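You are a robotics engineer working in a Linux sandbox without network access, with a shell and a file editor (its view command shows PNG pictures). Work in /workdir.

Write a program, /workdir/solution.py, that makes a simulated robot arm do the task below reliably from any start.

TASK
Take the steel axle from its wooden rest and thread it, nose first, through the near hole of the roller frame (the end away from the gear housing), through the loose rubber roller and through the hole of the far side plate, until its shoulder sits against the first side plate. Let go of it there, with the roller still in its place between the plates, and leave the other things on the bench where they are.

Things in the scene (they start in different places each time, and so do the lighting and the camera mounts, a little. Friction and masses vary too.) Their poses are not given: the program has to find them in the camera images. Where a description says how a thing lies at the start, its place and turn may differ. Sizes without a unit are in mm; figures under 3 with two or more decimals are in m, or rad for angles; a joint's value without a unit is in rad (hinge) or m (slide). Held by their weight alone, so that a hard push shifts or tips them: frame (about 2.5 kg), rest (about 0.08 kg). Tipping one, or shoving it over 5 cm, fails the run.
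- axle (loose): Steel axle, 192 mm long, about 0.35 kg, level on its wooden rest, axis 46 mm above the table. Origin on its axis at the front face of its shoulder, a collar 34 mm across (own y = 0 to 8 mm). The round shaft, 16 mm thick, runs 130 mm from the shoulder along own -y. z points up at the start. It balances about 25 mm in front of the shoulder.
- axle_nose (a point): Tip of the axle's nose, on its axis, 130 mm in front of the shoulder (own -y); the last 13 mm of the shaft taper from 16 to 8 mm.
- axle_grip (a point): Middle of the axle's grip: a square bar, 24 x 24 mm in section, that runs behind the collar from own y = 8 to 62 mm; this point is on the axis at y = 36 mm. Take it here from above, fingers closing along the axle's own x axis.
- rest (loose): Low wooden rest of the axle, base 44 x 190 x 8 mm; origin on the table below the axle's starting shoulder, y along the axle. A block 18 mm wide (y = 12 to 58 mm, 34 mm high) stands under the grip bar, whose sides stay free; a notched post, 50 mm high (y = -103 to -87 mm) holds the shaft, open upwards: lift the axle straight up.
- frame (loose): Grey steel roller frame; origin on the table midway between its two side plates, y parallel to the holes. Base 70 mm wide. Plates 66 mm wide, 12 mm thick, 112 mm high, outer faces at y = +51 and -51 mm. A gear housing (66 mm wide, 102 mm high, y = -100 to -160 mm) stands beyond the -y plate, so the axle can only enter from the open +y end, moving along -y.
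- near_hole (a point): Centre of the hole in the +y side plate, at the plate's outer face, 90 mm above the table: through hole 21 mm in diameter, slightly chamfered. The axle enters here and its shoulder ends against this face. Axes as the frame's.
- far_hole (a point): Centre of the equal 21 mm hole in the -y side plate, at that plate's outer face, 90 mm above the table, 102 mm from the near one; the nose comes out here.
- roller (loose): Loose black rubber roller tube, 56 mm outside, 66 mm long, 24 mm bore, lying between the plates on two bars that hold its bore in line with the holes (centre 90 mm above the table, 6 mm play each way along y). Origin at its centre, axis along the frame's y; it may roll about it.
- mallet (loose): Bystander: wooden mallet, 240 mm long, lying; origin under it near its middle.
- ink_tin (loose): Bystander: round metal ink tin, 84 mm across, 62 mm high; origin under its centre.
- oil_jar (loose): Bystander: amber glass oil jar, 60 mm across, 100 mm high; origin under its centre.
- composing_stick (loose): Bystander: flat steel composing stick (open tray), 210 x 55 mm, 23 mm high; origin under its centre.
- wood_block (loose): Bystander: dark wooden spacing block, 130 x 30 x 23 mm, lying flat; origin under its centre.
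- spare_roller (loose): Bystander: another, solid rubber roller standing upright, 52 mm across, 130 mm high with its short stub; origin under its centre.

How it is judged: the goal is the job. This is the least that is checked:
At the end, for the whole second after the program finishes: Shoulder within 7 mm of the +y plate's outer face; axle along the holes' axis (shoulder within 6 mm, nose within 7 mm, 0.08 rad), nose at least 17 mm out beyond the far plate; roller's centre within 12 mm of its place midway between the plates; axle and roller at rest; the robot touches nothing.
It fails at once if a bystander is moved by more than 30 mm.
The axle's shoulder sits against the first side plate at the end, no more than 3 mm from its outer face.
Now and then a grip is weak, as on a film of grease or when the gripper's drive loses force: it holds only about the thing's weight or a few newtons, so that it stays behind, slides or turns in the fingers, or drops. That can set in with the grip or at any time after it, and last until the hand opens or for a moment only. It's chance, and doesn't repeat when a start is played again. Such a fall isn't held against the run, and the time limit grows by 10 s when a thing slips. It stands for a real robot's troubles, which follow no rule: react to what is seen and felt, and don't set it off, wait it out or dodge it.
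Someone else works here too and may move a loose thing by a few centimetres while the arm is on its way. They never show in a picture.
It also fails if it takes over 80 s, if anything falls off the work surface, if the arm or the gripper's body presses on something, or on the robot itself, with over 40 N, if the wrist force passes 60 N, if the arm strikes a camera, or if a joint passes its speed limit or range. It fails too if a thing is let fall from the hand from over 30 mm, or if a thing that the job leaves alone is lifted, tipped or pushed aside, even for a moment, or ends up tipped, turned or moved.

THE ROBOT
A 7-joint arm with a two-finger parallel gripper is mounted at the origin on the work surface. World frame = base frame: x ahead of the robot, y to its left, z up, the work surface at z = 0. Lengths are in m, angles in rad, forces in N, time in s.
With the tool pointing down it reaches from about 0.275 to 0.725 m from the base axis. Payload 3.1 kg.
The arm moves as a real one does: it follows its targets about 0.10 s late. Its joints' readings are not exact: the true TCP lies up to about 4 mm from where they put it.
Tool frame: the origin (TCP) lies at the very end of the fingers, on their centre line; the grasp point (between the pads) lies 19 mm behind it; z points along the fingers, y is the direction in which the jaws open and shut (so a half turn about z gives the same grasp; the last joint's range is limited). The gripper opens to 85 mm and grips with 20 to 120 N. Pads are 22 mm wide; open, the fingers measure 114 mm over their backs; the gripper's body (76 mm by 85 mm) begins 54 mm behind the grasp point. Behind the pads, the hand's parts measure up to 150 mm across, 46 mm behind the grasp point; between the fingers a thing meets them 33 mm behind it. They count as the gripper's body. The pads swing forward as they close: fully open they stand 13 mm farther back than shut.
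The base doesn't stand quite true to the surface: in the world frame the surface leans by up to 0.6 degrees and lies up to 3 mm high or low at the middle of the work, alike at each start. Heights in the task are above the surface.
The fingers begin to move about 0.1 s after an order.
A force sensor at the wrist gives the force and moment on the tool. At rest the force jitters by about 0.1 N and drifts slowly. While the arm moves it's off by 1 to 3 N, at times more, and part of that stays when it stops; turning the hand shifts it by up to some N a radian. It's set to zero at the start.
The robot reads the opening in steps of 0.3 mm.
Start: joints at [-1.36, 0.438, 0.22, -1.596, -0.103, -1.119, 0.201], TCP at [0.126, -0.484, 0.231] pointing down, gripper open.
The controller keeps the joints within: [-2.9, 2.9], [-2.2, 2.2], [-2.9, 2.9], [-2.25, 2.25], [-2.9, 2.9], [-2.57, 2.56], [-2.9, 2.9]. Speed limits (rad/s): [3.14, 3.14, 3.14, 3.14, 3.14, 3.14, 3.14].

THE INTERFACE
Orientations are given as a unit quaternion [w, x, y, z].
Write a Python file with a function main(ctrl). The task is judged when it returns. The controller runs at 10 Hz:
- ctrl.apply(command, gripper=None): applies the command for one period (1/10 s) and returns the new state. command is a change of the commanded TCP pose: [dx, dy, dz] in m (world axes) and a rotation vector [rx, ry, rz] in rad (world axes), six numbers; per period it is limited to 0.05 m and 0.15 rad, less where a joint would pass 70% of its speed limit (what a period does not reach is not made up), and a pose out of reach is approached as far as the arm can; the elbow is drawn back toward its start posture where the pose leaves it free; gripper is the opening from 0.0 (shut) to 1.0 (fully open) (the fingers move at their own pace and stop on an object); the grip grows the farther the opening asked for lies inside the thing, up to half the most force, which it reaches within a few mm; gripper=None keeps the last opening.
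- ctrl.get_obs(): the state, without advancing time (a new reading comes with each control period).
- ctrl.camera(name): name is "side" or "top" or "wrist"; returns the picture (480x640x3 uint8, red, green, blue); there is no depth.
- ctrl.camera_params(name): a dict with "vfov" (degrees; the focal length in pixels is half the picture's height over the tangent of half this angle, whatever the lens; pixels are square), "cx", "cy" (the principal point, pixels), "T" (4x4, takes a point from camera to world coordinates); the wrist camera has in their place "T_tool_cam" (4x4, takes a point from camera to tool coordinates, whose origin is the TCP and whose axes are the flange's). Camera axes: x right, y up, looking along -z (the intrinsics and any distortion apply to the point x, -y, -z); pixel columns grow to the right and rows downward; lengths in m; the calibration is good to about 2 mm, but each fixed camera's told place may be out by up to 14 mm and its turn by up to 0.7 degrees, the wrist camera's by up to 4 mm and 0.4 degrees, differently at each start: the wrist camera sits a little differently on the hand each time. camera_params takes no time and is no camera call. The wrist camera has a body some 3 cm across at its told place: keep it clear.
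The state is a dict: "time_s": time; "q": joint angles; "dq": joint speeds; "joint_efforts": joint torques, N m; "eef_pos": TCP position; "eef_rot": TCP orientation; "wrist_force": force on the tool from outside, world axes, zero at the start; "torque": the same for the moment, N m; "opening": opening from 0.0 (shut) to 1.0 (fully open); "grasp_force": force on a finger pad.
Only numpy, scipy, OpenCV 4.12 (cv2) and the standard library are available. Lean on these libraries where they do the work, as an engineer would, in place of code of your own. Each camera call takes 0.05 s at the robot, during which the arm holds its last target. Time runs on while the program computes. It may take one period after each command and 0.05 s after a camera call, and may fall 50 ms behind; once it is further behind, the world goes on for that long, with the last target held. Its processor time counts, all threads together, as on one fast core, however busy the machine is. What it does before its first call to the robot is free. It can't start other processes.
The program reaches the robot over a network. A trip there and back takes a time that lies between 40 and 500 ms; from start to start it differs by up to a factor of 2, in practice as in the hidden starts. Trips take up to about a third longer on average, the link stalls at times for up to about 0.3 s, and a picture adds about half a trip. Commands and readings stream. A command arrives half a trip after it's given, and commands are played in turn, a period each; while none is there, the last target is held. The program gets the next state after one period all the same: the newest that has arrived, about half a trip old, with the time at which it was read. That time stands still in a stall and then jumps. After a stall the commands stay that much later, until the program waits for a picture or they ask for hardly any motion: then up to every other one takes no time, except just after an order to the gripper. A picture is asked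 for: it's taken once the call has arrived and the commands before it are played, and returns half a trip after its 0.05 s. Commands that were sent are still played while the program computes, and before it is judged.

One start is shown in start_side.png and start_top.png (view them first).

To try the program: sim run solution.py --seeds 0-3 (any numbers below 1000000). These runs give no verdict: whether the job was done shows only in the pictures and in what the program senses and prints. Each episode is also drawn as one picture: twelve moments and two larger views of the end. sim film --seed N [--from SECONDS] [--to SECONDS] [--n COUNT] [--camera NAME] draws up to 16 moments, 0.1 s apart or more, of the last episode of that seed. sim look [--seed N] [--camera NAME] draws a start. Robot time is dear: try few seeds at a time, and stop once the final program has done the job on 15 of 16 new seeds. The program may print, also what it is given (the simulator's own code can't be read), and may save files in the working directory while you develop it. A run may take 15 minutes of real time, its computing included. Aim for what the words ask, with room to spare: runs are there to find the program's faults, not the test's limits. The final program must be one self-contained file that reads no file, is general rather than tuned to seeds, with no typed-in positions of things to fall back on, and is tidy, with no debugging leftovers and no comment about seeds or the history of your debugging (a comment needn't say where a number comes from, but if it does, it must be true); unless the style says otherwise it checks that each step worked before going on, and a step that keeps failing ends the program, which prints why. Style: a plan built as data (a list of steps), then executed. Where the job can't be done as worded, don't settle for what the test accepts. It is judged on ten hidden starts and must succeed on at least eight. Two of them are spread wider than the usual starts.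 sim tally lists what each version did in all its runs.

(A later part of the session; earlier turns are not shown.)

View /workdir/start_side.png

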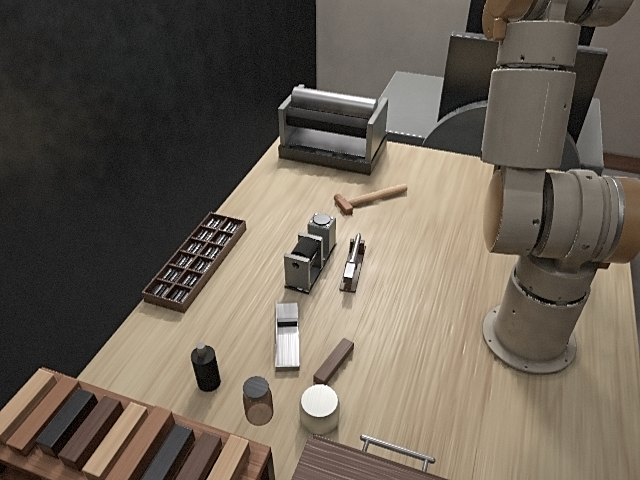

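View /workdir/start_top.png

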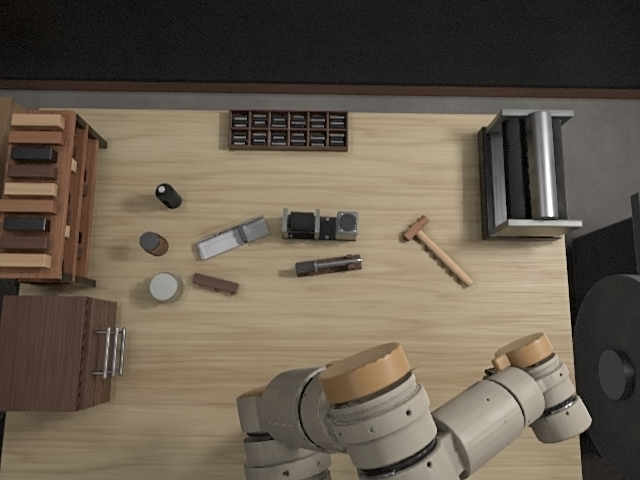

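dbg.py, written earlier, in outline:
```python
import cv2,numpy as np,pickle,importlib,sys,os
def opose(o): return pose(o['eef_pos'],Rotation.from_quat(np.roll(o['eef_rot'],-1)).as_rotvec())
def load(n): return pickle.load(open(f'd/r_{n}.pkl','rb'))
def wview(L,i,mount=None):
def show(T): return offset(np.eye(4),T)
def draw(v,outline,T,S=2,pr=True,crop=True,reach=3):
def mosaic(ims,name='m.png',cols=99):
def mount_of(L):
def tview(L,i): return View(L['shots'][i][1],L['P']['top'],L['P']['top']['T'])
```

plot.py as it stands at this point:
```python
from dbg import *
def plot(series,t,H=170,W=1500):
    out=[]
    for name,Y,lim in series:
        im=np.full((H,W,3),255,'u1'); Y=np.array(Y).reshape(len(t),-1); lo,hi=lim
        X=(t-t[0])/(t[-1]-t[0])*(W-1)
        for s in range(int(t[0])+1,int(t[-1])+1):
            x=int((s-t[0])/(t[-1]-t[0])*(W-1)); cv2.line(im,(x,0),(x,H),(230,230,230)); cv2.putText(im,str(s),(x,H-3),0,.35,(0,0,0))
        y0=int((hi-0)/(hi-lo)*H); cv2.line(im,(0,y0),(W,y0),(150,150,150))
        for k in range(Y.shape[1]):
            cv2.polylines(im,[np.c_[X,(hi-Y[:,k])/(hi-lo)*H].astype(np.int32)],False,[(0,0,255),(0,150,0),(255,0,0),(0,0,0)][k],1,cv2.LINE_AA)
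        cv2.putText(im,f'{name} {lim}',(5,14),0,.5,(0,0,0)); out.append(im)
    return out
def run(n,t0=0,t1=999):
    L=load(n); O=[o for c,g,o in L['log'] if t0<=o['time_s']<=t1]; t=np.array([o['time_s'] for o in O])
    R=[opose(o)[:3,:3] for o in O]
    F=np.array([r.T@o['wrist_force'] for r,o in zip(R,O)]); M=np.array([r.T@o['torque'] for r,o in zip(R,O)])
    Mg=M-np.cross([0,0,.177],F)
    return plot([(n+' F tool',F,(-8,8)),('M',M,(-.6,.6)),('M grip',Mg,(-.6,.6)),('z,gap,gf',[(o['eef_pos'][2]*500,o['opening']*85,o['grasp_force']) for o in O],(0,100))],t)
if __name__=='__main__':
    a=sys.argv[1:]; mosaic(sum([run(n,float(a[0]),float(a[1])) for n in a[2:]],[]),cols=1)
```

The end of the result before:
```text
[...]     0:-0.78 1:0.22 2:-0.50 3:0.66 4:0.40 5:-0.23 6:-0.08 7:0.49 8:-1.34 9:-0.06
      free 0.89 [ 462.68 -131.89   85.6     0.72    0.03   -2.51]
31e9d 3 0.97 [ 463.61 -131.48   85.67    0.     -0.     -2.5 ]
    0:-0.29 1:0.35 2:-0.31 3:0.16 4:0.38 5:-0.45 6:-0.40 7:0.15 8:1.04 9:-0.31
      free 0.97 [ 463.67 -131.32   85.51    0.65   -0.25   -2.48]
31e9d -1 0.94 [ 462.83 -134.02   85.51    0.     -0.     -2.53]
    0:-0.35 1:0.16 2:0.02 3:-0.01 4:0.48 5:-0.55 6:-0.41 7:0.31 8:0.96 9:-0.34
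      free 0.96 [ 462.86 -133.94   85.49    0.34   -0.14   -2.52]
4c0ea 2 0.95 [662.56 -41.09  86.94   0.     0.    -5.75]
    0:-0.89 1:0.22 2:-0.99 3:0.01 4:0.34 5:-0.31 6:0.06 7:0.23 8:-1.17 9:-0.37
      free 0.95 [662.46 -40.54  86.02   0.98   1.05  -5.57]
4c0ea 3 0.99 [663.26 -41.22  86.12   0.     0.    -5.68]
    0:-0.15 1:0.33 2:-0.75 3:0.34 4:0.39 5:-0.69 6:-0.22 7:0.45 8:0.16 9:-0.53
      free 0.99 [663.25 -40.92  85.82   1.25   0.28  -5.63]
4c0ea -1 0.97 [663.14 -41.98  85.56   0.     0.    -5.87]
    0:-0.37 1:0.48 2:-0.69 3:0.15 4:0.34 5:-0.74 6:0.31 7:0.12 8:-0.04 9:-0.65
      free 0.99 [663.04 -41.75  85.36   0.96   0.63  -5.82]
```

```bash
cd /workdir; cat > t11.py <<'E'
from dbg import *
p0=View.project
K=[0]
def proj(s,p):
    u=(p0(s,p)-s.centre)/s.focal; return s.centre+s.focal*u*(1+K[0]*np.minimum((u**2).sum(-1,keepdims=True),1))
View.project=proj
for n,F0,A0 in (('f4aba',(458,-33,-9.1),(564,36.6,19.85)),('1f075',(624,-1.2,-4.84),(504.8,-18,-22.1)),('4c0ea',(663,-41.5,-5.7),(518.7,55.3,-3.8))):
  L=load(n); F=pose((F0[0]*MM,F0[1]*MM,.086),(0,0,np.radians(F0[2]))); A=pose((A0[0]*MM,A0[1]*MM,.041),(0,0,np.radians(A0[2])))
  for k in (0,-.02,-.04,-.06):
    K[0]=k; M=mount_of(L); o=[]
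    for i in (2,3,-2,-1):
        v=wview(L,i,M); q,X=fit([v],frame_outline,F,(10,10,5,2 if i!=-2 else .02,.02,5 if i!=-2 else .2)); o.append(show(X)[[2,3]])
    for i in (4,5):
        v=wview(L,i,M); q,X=fit([v],axle_outline,A,(10,10,5,2 if i==4 else .02,.02,5)); o.append(show(X)[[2,3]])
    print(n,k,*o)
E
python3 t11.py
```

```text
f4aba 0 [85.06  1.02] [85.29  0.82] [85.06 -0.  ] [85.5   0.62] [40.27 -0.04] [40.02  0.  ]
f4aba -0.02 [84.68  1.04] [85.18  0.67] [85.5 -0. ] [85.37  0.41] [40.32 -0.17] [39.71  0.  ]
f4aba -0.04 [84.26  1.1 ] [85.09  0.46] [85.97 -0.  ] [85.34  0.19] [40.41 -0.29] [39.34  0.  ]
f4aba -0.06 [83.87  1.1 ] [84.97  0.23] [86.49 -0.  ] [85.26 -0.04] [40.46 -0.39] [38.94  0.  ]
1f075 0 [85.42  0.94] [86.47  0.56] [86.38  0.  ] [86.12  0.75] [40.89 -0.06] [39.97 -0.  ]
1f075 -0.02 [84.95  1.06] [86.44  0.33] [86.83 -0.  ] [86.16  0.53] [40.95 -0.1 ] [39.62 -0.  ]
1f075 -0.04 [84.7   0.98] [86.4   0.18] [87.3 -0. ] [86.19  0.2 ] [40.97 -0.16] [39.23 -0.  ]
1f075 -0.06 [84.15  1.13] [86.37 -0.03] [87.84 -0.  ] [86.28  0.13] [41.   -0.21] [38.81 -0.  ]
4c0ea 0 [85.5   1.16] [85.82  1.27] [85.95  0.  ] [85.42  0.95] [40.74 -0.04] [40.52  0.  ]
4c0ea -0.02 [85.05  1.22] [85.65  1.06] [86.38 -0.  ] [85.26  0.7 ] [40.72 -0.07] [40.18  0.  ]
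4c0ea -0.04 [84.61  1.26] [85.43  0.85] [86.85 -0.  ] [85.07  0.51] [40.71 -0.12] [39.77  0.  ]
4c0ea -0.06 [84.12  1.29] [85.19  0.61] [87.34 -0.  ] [84.82  0.31] [40.61 -0.15] [39.35  0.  ]
```

```bash
cd /workdir; cat > fault.txt <<'E'

_Job=Job
class Job(_Job):
    def __init__(s,ctrl):
        import hashlib
        P=ctrl.camera_params('top'); key=hashlib.md5(str(P['vfov']).encode()+P['T'].tobytes()).hexdigest()[:5]
        s.fault=FAULTS.get(key); s.count=None; s.mode=None; s.g=23.9; job=s
        print('FAULT',s.fault)
        class C:
            def __getattr__(c,n): return getattr(ctrl,n)
            def apply(c,cmd,g=None):
                if job.count is not None:
                    job.count-=1
                    if job.count<0: job.count=None; job.mode=job.fault[2]; job.n=0; job.say('FAULT sets in')
                if job.mode and g: job.mode=None
                if job.mode in('weak','moment'):
                    job.n+=1; f=ctrl.get_obs()['grasp_force']
                    if job.n%5==0: print('          gf %.1f gap %.2f g %.2f'%(f,ctrl.get_obs()['opening']*85,job.g))
                    g=job.fault[3]/85
                    if job.mode=='moment' and job.n>job.fault[4]: g=0; job.mode=None
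                if job.mode=='drop':
                    job.n+=1; g=.42
                    if job.n>4: g=0; job.mode=None
                return ctrl.apply(cmd,g)
        super().__init__(C())
    def say(s,t):
        super().say(t)
        if s.fault and t==s.fault[0]+': done' and not hasattr(s,'fired'):
            s.fired=1
            if s.fault[2]=='frame': s.frame=s.frame@shift(*s.fault[3])
            elif s.fault[2]=='top': s.frame=s.frame@shift(*s.fault[3]); s.frame_from_top=s.frame_from_top@shift(*s.fault[3])
            else: s.count=s.fault[1]
E
cat > mk.sh <<'E'
#!/bin/bash
# usage: mk.sh 'FAULTS dict' [trace]
( cat solution.py; [ -n "$2" ] && cat trace.py.txt; echo "FAULTS=$1"; cat fault.txt rec.py ) > dev.py
E
chmod +x mk.sh; ./mk.sh "{'f4aba':('lift',10,'weak',23.6),'1f075':('grasp',0,'weak',23.8),'31e9d':('confirm frame',0,'frame',(12,0,0)),'4c0ea':('confirm frame',30,'weak',23.9)}" 1; sim run dev.py --seeds 4-7 | cut -c1-150
```

```text
seed 4: ran (33.53 s, 0.63 s of it while the program computed)
  peaks (forces smoothed over 0.04 s; joint_speed as a share of its limit): {'wrist_N': 8.53, 'joint_speed': 0.42}
  printed:
    d/r_f4aba.pkl
    FAULT ('lift', 10, 'weak', 23.6)
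            best pad_outline 0.96 [ 1.84 -0.14  2.63  0.   -0.   -0.  ] d [ 4.34  2.36  2.63  0.   -0.   -0.  ]
      0.2 s  calibrate: done
            search 11 0.81 [440. -35. 112.   0.   0. -10.]
            search 11 0.84 [437.5 -35.  112.    0.    0.  -10. ]
            search 9 0.83 [548.  32.  46.   0.   0.  20.]
            search 5 0.81 [606. 180.  20.   0.   0.  30.]
      0.5 s  survey: done
            search 11 0.87 [457.5 -35.  112.    0.    0.  -10. ]
            best frame_outline 0.94 [457.74 -32.86  86.19   0.     0.    -9.24] d [ 1.87  7.15 -3.81  0.    0.    0.76]
            fit frame_outline 0.98 [458.23 -32.65  85.5    0.    -0.    -9.15] d [ 0.44  0.29 -0.69  0.   -0.    0.09]
      6.6 s  measure frame: done
            search 9 0.91 [563.   37.   44.5   0.    0.   20. ]
            best axle_outline 0.95 [564.06  36.59  40.45   0.     0.    19.81] d [ 0.86  9.25 -1.06  0.    0.   -0.19]
            fit axle_outline 0.98 [563.37  36.49  40.01   0.     0.    19.84] d [-0.69  0.14 -0.44  0.    0.    0.03]
     10.7 s  measure axle: done
            best collar_outline 0.87 [564.06  35.92  40.01   0.01  -0.03  19.86] d [ 0.   -0.77  0.    0.   -0.    0.  ]
     14.0 s  grasp: done
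            best collar_outline 0.90 [564.04  35.66  51.74   0.01  -0.02  19.83] d [ 0.   -0.07  0.    0.   -0.    0.  ]
     15.6 s  lift: done
     16.6 s  FAULT sets in
              gf 15.8 gap 23.70 g 23.90
              gf 15.7 gap 23.70 g 23.90
              gf 15.7 gap 23.70 g 23.90
            best collar_outline 0.97 [494.83 197.92  85.5    0.08  -0.03  -9.08] d [ 0.  -0.2  0.  -0.   0.   0. ]
     18.6 s  carry: done
            search 11 0.85 [440.  -35.  112.    0.    0.  -11.5]
     18.9 s  confirm frame: done
              gf 15.7 gap 23.70 g 23.90
              gf 15.7 gap 23.70 g 23.90
              gf 15.7 gap 23.70 g 23.90
              gf 15.7 gap 23.70 g 23.90
              gf 15.7 gap 23.70 g 23.90
              gf 15.7 gap 23.70 g 23.90
              gf 15.7 gap 23.70 g 23.90
              gf 15.7 gap 23.70 g 23.90
              gf 15.7 gap 23.70 g 23.90
              gf 15.7 gap 23.70 g 23.90
     23.9 s  enter: done
              gf 15.7 gap 23.70 g 23.90
            best collar_outline 0.93 [479.7   98.78  85.63   0.07  -0.05  -9.15] d [ 0.   -0.16  0.   -0.    0.    0.  ]
            fit frame_outline 1.00 [457.92 -33.04  85.07   0.    -0.    -9.17] d [-0.24 -0.43 -0.43 -0.   -0.   -0.03]
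     24.4 s  realign: done
              gf 15.7 gap 23.70 g 23.90
              gf 15.7 gap 23.70 g 23.90
              gf 15.7 gap 23.70 g 23.90
              gf 15.7 gap 23.70 g 23.90
              gf 15.7 gap 23.70 g 23.90
              gf 15.7 gap 23.70 g 23.90
              gf 15.7 gap 23.70 g 23.90
              gf 15.7 gap 23.70 g 23.90
     28.6 s  seat: done
     29.6 s  release: done
            fit frame_outline 0.98 [457.95 -33.85  85.5    0.    -0.    -9.05] d [ 0.16 -0.79  0.43  0.   -0.    0.12]
            fit roller_outline 1.00 [458.18 -33.88  84.42   0.    -0.    -9.32] d [ 0.23 -0.   -1.08 -0.   -0.   -0.27]
            best axle_outline 0.97 [472.08  52.41  83.07  -0.8   -9.6   -9.2 ] d [ 0.36  0.41 -0.14 -0.09 20.38 -0.15]
     31.9 s  the shoulder is 0.4 mm from the plate
     31.9 s  inspect: done
seed 5: ran (45.43 s, 0.94 s of it while the program computed)
  peaks (forces smoothed over 0.04 s; joint_speed as a share of its limit): {'wrist_N': 8.2, 'joint_speed': 0.36}
  printed:
    d/r_1f075.pkl
    FAULT ('grasp', 0, 'weak', 23.8)
            best pad_outline 0.97 [ 4.32  0.7   1.37 -0.   -0.    0.  ] d [ 6.82  3.2   1.37 -0.   -0.    0.  ]
      0.2 s  calibrate: done
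            search 11 0.81 [610.  -5. 112.   0.   0.  -5.]
            search 11 0.84 [610.   -7.5 112.    0.    0.   -6.5]
            search 9 0.77 [500. -28.  46.   0.   0. -25.]
            search 5 0.85 [570. 210.  20.   0.   0.  35.]
      0.6 s  survey: done
            search 11 0.93 [622.5  -2.5 112.    0.    0.   -5. ]
            best frame_outline 0.93 [623.99  -1.33  86.33   0.     0.    -4.82] d [ 3.38  6.3  -3.67  0.    0.    0.18]
            fit frame_outline 0.95 [623.94  -0.85  86.46   0.    -0.    -4.79] d [-0.09  0.47  0.13  0.   -0.    0.03]
      6.4 s  measure frame: done
            search 9 0.88 [505.   -15.5   45.46   0.     0.   -22.  ]
            best axle_outline 0.97 [504.9  -17.88  40.82  -0.     0.   -22.11] d [ 0.8   7.75 -1.63 -0.    0.   -0.11]
            fit axle_outline 0.94 [503.64 -18.72  39.88  -0.     0.   -22.24] d [-0.85 -1.25 -0.94 -0.    0.   -0.13]
     10.3 s  measure axle: done
            best collar_outline 0.93 [503.47 -18.2   39.88   0.     0.03 -22.22] d [ 0.    0.42  0.   -0.    0.    0.  ]
     13.6 s  grasp: done
     13.6 s  FAULT sets in
              gf 8.5 gap 23.95 g 23.90
            best collar_outline 0.80 [502.82 -19.3   51.95  -0.01   0.02 -22.13] d [-0.   -1.85 -0.    0.   -0.   -0.  ]
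     14.8 s  lift: the collar has moved -1.8 mm
              gf 3.9 gap 23.95 g 23.90
              gf 4.1 gap 23.95 g 23.90
            search 9 0.88 [506.14 -16.22  45.46   0.     0.   -22.24]
            best axle_outline 0.96 [505.87 -18.18  41.01  -0.     0.   -22.42] d [ 0.49  8.09 -1.44 -0.    0.   -0.18]
            search 9 0.87 [511.14  -6.22  19.22   0.     0.   -22.24]
            best axle_outline 0.88 [510.18 -11.92  23.56   3.9   -5.46 -24.04] d [ 4.97  4.95  6.08  0.01 25.36 -1.72]
            fit axle_outline 0.93 [504.67 -18.42  40.6    0.1    0.53 -22.47] d [-1.02 -0.69 -0.42 -0.    0.54 -0.05]
     21.6 s  measure axle: done
            best collar_outline 0.97 [504.43 -18.23  40.6    0.     0.03 -22.5 ] d [-0.    0.09  0.    0.   -0.   -0.  ]
     25.0 s  grasp: done
            best collar_outline 0.93 [504.57 -17.48  52.56  -0.     0.02 -22.37] d [-0.   -0.09 -0.    0.    0.   -0.  ]
     26.6 s  lift: done
            best collar_outline 0.90 [642.56 230.55  85.14   0.01   0.12  -4.76] d [ 0.   -0.16  0.   -0.    0.    0.  ]
     30.6 s  carry: done
            search 11 0.81 [610.   -7.5 112.    0.    0.   -6.5]
     30.9 s  confirm frame: done
     35.9 s  enter: done
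            best collar_outline 0.83 [635.42 131.2   86.92   0.04  -0.04  -4.83] d [ 0.   -0.08  0.   -0.   -0.    0.  ]
            fit frame_outline 0.87 [623.24  -1.45  86.36   0.    -0.    -4.77] d [-0.65 -0.66 -0.1   0.    0.    0.01]
     36.5 s  realign: done
     40.5 s  seat: done
     41.6 s  release: done
            fit frame_outline 0.94 [623.84  -1.36  86.15   0.    -0.    -4.75] d [ 0.59  0.14 -0.21  0.   -0.    0.02]
            fit roller_outline 1.00 [623.87  -1.36  85.42   0.    -0.    -4.9 ] d [ 0.03 -0.   -0.73  0.   -0.   -0.14]
            best axle_outline 0.87 [630.52  85.88  83.66  -0.05  -1.37  -4.56] d [-0.49  0.49  0.29  0.05 28.63  0.18]
     43.9 s  the shoulder is 0.5 mm from the plate
     43.9 s  inspect: done
seed 6: ran (46.13 s, 0.79 s of it while the program computed)
  peaks (forces smoothed over 0.04 s; joint_speed as a share of its limit): {'wrist_N': 7.73, 'joint_speed': 0.38}
  printed:
    d/r_31e9d.pkl
    FAULT ('confirm frame', 0, 'frame', (12, 0, 0))
            best pad_outline 1.00 [ 1.07  1.06 -3.21  0.    0.   -0.  ] d [ 3.57  3.56 -3.21  0.    0.   -0.  ]
      0.3 s  calibrate: done
            search 11 0.75 [ 450. -140.  112.    0.    0.    0.]
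            search 11 0.77 [ 452.5 -140.   112.     0.     0.    -3. ]
            search 9 0.72 [596.  16.  46.   0.   0.   0.]
            search 5 0.87 [612. 198.  20.   0.   0.  35.]
      0.8 s  survey: done
            search 11 0.87 [ 462.5 -132.5  112.     0.     0.    -3. ]
            best frame_outline 0.92 [ 462.65 -132.3    86.4     0.      0.     -2.55] d [ 2.14  5.2  -3.6   0.    0.    0.45]
            fit frame_outline 0.96 [ 463.75 -131.49   85.7     0.     -0.     -2.5 ] d [ 1.06  0.86 -0.7   0.   -0.    0.05]
      6.2 s  measure frame: done
            search 9 0.95 [603.5  31.   44.7   0.    0.   -1.5]
            best axle_outline 0.99 [604.27  28.5   41.16  -0.     0.    -1.21] d [ 0.84  7.52 -0.54 -0.    0.    0.29]
            fit axle_outline 0.94 [603.48  28.29  41.06  -0.    -0.    -1.19] d [-0.79 -0.22 -0.09 -0.   -0.    0.02]
     10.4 s  measure axle: done
            best collar_outline 0.90 [603.31  28.07  41.06  -0.     0.02  -1.17] d [ 0.   -0.22  0.    0.    0.    0.  ]
     13.9 s  grasp: done
            best collar_outline 0.87 [603.36  28.2   53.11  -0.03   0.01  -1.12] d [ 0.   -0.08  0.    0.    0.    0.  ]
     15.7 s  lift: done
            best collar_outline 0.77 [473.93 100.46  86.28   0.04  -0.07  -2.48] d [ 0.   -0.07  0.   -0.   -0.    0.  ]
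     18.5 s  carry: done
            search 11 0.75 [ 452.5 -140.   112.     0.     0.    -3. ]
     19.0 s  confirm frame: done
     20.8 s  enter: the nose meets the plate
            best collar_outline 0.90 [485.76  99.41  85.53   0.     0.02  -2.52] d [ 0.   -0.09  0.   -0.   -0.    0.  ]
            search 11 0.55 [ 463.24 -137.01  112.      0.      0.      0.5 ]
            best frame_outline 0.88 [ 462.88 -136.98   85.16   -0.     -0.     -3.05] d [ 1.64  5.03 -4.84 -0.   -0.   -3.55]
            fit frame_outline 0.91 [ 462.87 -136.56   85.61   -0.     -0.     -3.01] d [-0.03  0.42  0.45 -0.   -0.    0.04]
     27.0 s  measure frame: done
            best collar_outline 0.80 [474.93  94.56  85.65  -0.07  -0.01  -2.98] d [ 0.   -0.08  0.   -0.    0.    0.  ]
     30.7 s  carry: done
            search 11 0.75 [ 452.5 -145.   112.     0.     0.    -4.5]
     31.2 s  confirm frame: done
     36.2 s  enter: done
            best collar_outline 0.90 [469.52  -4.4   85.66   0.01   0.    -3.09] d [ 0.   -0.06  0.   -0.    0.    0.  ]
            fit frame_outline 0.94 [ 462.38 -136.72   85.84   -0.     -0.     -3.17] d [-0.48 -0.19  0.24  0.   -0.   -0.16]
     36.9 s  realign: done
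     40.9 s  seat: done
     42.0 s  release: done
            fit frame_outline 0.92 [ 462.94 -138.25   85.57    0.     -0.     -3.17] d [ 0.64 -1.5  -0.27  0.   -0.   -0.  ]
            fit roller_outline 1.00 [ 463.06 -138.26   84.31    0.     -0.     -3.38] d [ 0.13 -0.   -1.26 -0.   -0.   -0.21]
            best axle_outline 1.00 [467.64 -51.07  83.05  -0.28  -8.21  -2.98] d [-0.12  0.31  0.05 -0.   21.79  0.2 ]
     44.5 s  the shoulder is 0.3 mm from the plate
     44.5 s  inspect: done
seed 7: ran (62.39 s, 1.46 s of it while the program computed)
  peaks (forces smoothed over 0.04 s; joint_speed as a share of its limit): {'wrist_N': 7.92, 'joint_speed': 0.35}
  printed:
    d/r_4c0ea.pkl
    FAULT ('confirm frame', 30, 'weak', 23.9)
            best pad_outline 0.99 [ 1.   -1.34 -1.26  0.    0.   -0.  ] d [ 3.5   1.16 -1.26  0.    0.   -0.  ]
      0.3 s  calibrate: done
            search 11 0.75 [650. -45. 112.   0.   0.  -5.]
            search 11 0.76 [652.5 -45.  112.    0.    0.   -6.5]
            search 9 0.79 [520.  48.  46.   0.   0.  -5.]
            search 5 0.84 [570. 174.  20.   0.   0.  10.]
      0.8 s  survey: done
            search 11 0.87 [662.5 -42.5 112.    0.    0.   -6.5]
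            best frame_outline 0.97 [662.54 -41.16  87.07   0.     0.    -5.76] d [ 1.89  6.33 -2.93  0.    0.    0.74]
            fit frame_outline 0.99 [663.31 -41.19  86.19   0.     0.    -5.71] d [ 0.77  0.05 -0.88  0.    0.    0.05]
      6.8 s  measure frame: done
            search 9 0.92 [520.    58.    45.19   0.     0.    -3.5 ]
            best axle_outline 0.99 [518.74  55.3   40.74  -0.     0.    -3.78] d [-1.1   7.23 -1.45 -0.    0.   -0.28]
            fit axle_outline 0.98 [518.28  54.93  40.6    0.     0.    -3.87] d [-0.43 -0.4  -0.14  0.    0.   -0.09]
     10.9 s  measure axle: done
            best collar_outline 0.83 [518.22  54.13  40.6   -0.    -0.02  -3.84] d [ 0.  -0.8  0.   0.   0.   0. ]
     14.5 s  grasp: done
            best collar_outline 0.90 [518.08  54.19  52.35  -0.01   0.02  -3.81] d [ 0.  -0.1  0.   0.  -0.   0. ]
     16.3 s  lift: done
            best collar_outline 0.83 [685.89 189.43  84.29  -0.01   0.12  -5.64] d [ 0.   -0.31  0.   -0.   -0.    0.  ]
     19.6 s  carry: done
            search 11 0.75 [655.  -45.  112.    0.    0.   -6.5]
     20.1 s  confirm frame: done
     23.1 s  FAULT sets in
              gf 1.7 gap 23.95 g 23.90
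            best collar_outline 0.43 [681.32 133.13  86.7   -0.05  -0.04  -5.8 ] d [-0.   -0.06 -0.    0.    0.   -0.  ]
            best collar_outline 0.33 [681.73 137.16  86.69  -0.05  -0.04  -5.8 ] d [-0.    0.99 -0.    0.   -0.   -0.  ]
     24.1 s  enter: the axle has turned or slid in the fingers
              gf 0.0 gap 23.95 g 23.90
              gf 0.0 gap 23.95 g 23.90
              gf 0.0 gap 23.95 g 23.90
              gf 0.0 gap 23.95 g 23.90
              gf 0.0 gap 23.95 g 23.90
              gf 0.0 gap 23.95 g 23.90
              gf 0.0 gap 23.95 g 23.90
            search 9 0.78 [687.16 181.55  45.19   0.     0.    -5.71]
            best axle_outline 0.69 [685.14 172.61  50.6    0.     0.    -6.  ] d [-1.12  0.91  8.42  0.    0.   -0.29]
            search 9 0.86 [684.66 181.55  18.95   0.     0.    -5.71]
            best axle_outline 0.95 [684.08 178.68  11.58   4.41   0.88  -5.51] d [-2.32  6.76 -3.44  0.   31.11  0.17]
            best axle_outline 0.87 [683.89 178.44  16.81   1.94   4.16  -5.27] d [-0.26 -3.29 12.82 12.37  3.12  0.51]
            fit axle_outline 0.93 [685.24 177.03  13.77   1.82   1.6   -5.36] d [ 1.69 -1.37 -2.88 -0.   -2.56 -0.05]
     38.7 s  measure axle: done
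            best collar_outline 0.87 [685.62 176.56  13.76   1.73  -0.14  -5.38] d [-0.   -0.44  0.    0.    0.   -0.  ]
     42.2 s  grasp: done
            best collar_outline 0.83 [685.11 176.86  25.17   1.78  -0.08  -5.37] d [-0.  -0.1  0.   0.   0.  -0. ]
     44.2 s  lift: done
            best collar_outline 0.90 [686.51 189.52  86.06   0.04   0.01  -5.74] d [ 0.  -0.2  0.  -0.   0.   0. ]
     47.1 s  carry: done
            search 11 0.75 [652.5 -45.  112.    0.    0.   -6.5]
     47.5 s  confirm frame: done
     52.5 s  enter: done
            best collar_outline 0.87 [676.69  90.8   86.28   0.02  -0.01  -5.73] d [ 0.   -0.13  0.   -0.    0.    0.  ]
            fit frame_outline 1.00 [663.34 -41.16  85.95   0.     0.    -5.82] d [ 0.02  0.04 -0.23  0.   -0.   -0.11]
     53.2 s  realign: done
     57.3 s  seat: done
     58.4 s  release: done
            fit frame_outline 0.94 [663.18 -41.7   85.62   0.     0.    -5.81] d [-0.1  -0.56 -0.33  0.    0.    0.01]
            fit roller_outline 1.00 [663.   -41.69  84.89   0.     0.    -5.77] d [-0.18 -0.   -0.73  0.   -0.    0.04]
            best axle_outline 0.99 [671.89  45.08  83.11  -0.35  -4.83  -5.41] d [-0.11  0.22  0.05  0.   25.16  0.42]
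     60.7 s  the shoulder is 0.2 mm from the plate
     60.7 s  inspect: done
seed 4 drawn, picture: /workdir/pics/film_17_4.png
seed 5 drawn, picture: /workdir/pics/film_17_5.png
seed 6 drawn, picture: /workdir/pics/film_17_6.png
seed 7 drawn, picture: /workdir/pics/film_17_7.png
4 run
```

```bash
cd /workdir; sim film --seed 7 --from 22.8 --to 34 --n 16 --camera side; python3 plot.py 20 46 4c0ea; cp m.png m2.png; python3 -c "
from dbg import *
L=load('4c0ea'); shots(L)
mosaic([L['shots'][i][1][...,::-1] for i in range(10,16)],cols=3)"
```

View /workdir/m.png

View /workdir/m2.png

```text
picture: /workdir/pics/part_0_7.png
[(0, 'wrist', 0.3), (1, 'top', 0.8), (2, 'wrist', 4.9), (3, 'wrist', 6.8), (4, 'wrist', 8.9), (5, 'wrist', 10.9), (6, 'wrist', 14.5), (7, 'wrist', 15.8), (8, 'wrist', 19.6), (9, 'top', 20.1), (10, 'wrist', 24.1), (11, 'wrist', 32.9), (12, 'wrist', 35.5), (13, 'wrist', 38.7), (14, 'wrist', 42.2), (15, 'wrist', 43.4), (16, 'wrist', 47.1), (17, 'top', 47.5), (18, 'wrist', 53.2), (19, 'wrist', 60.7)]
```

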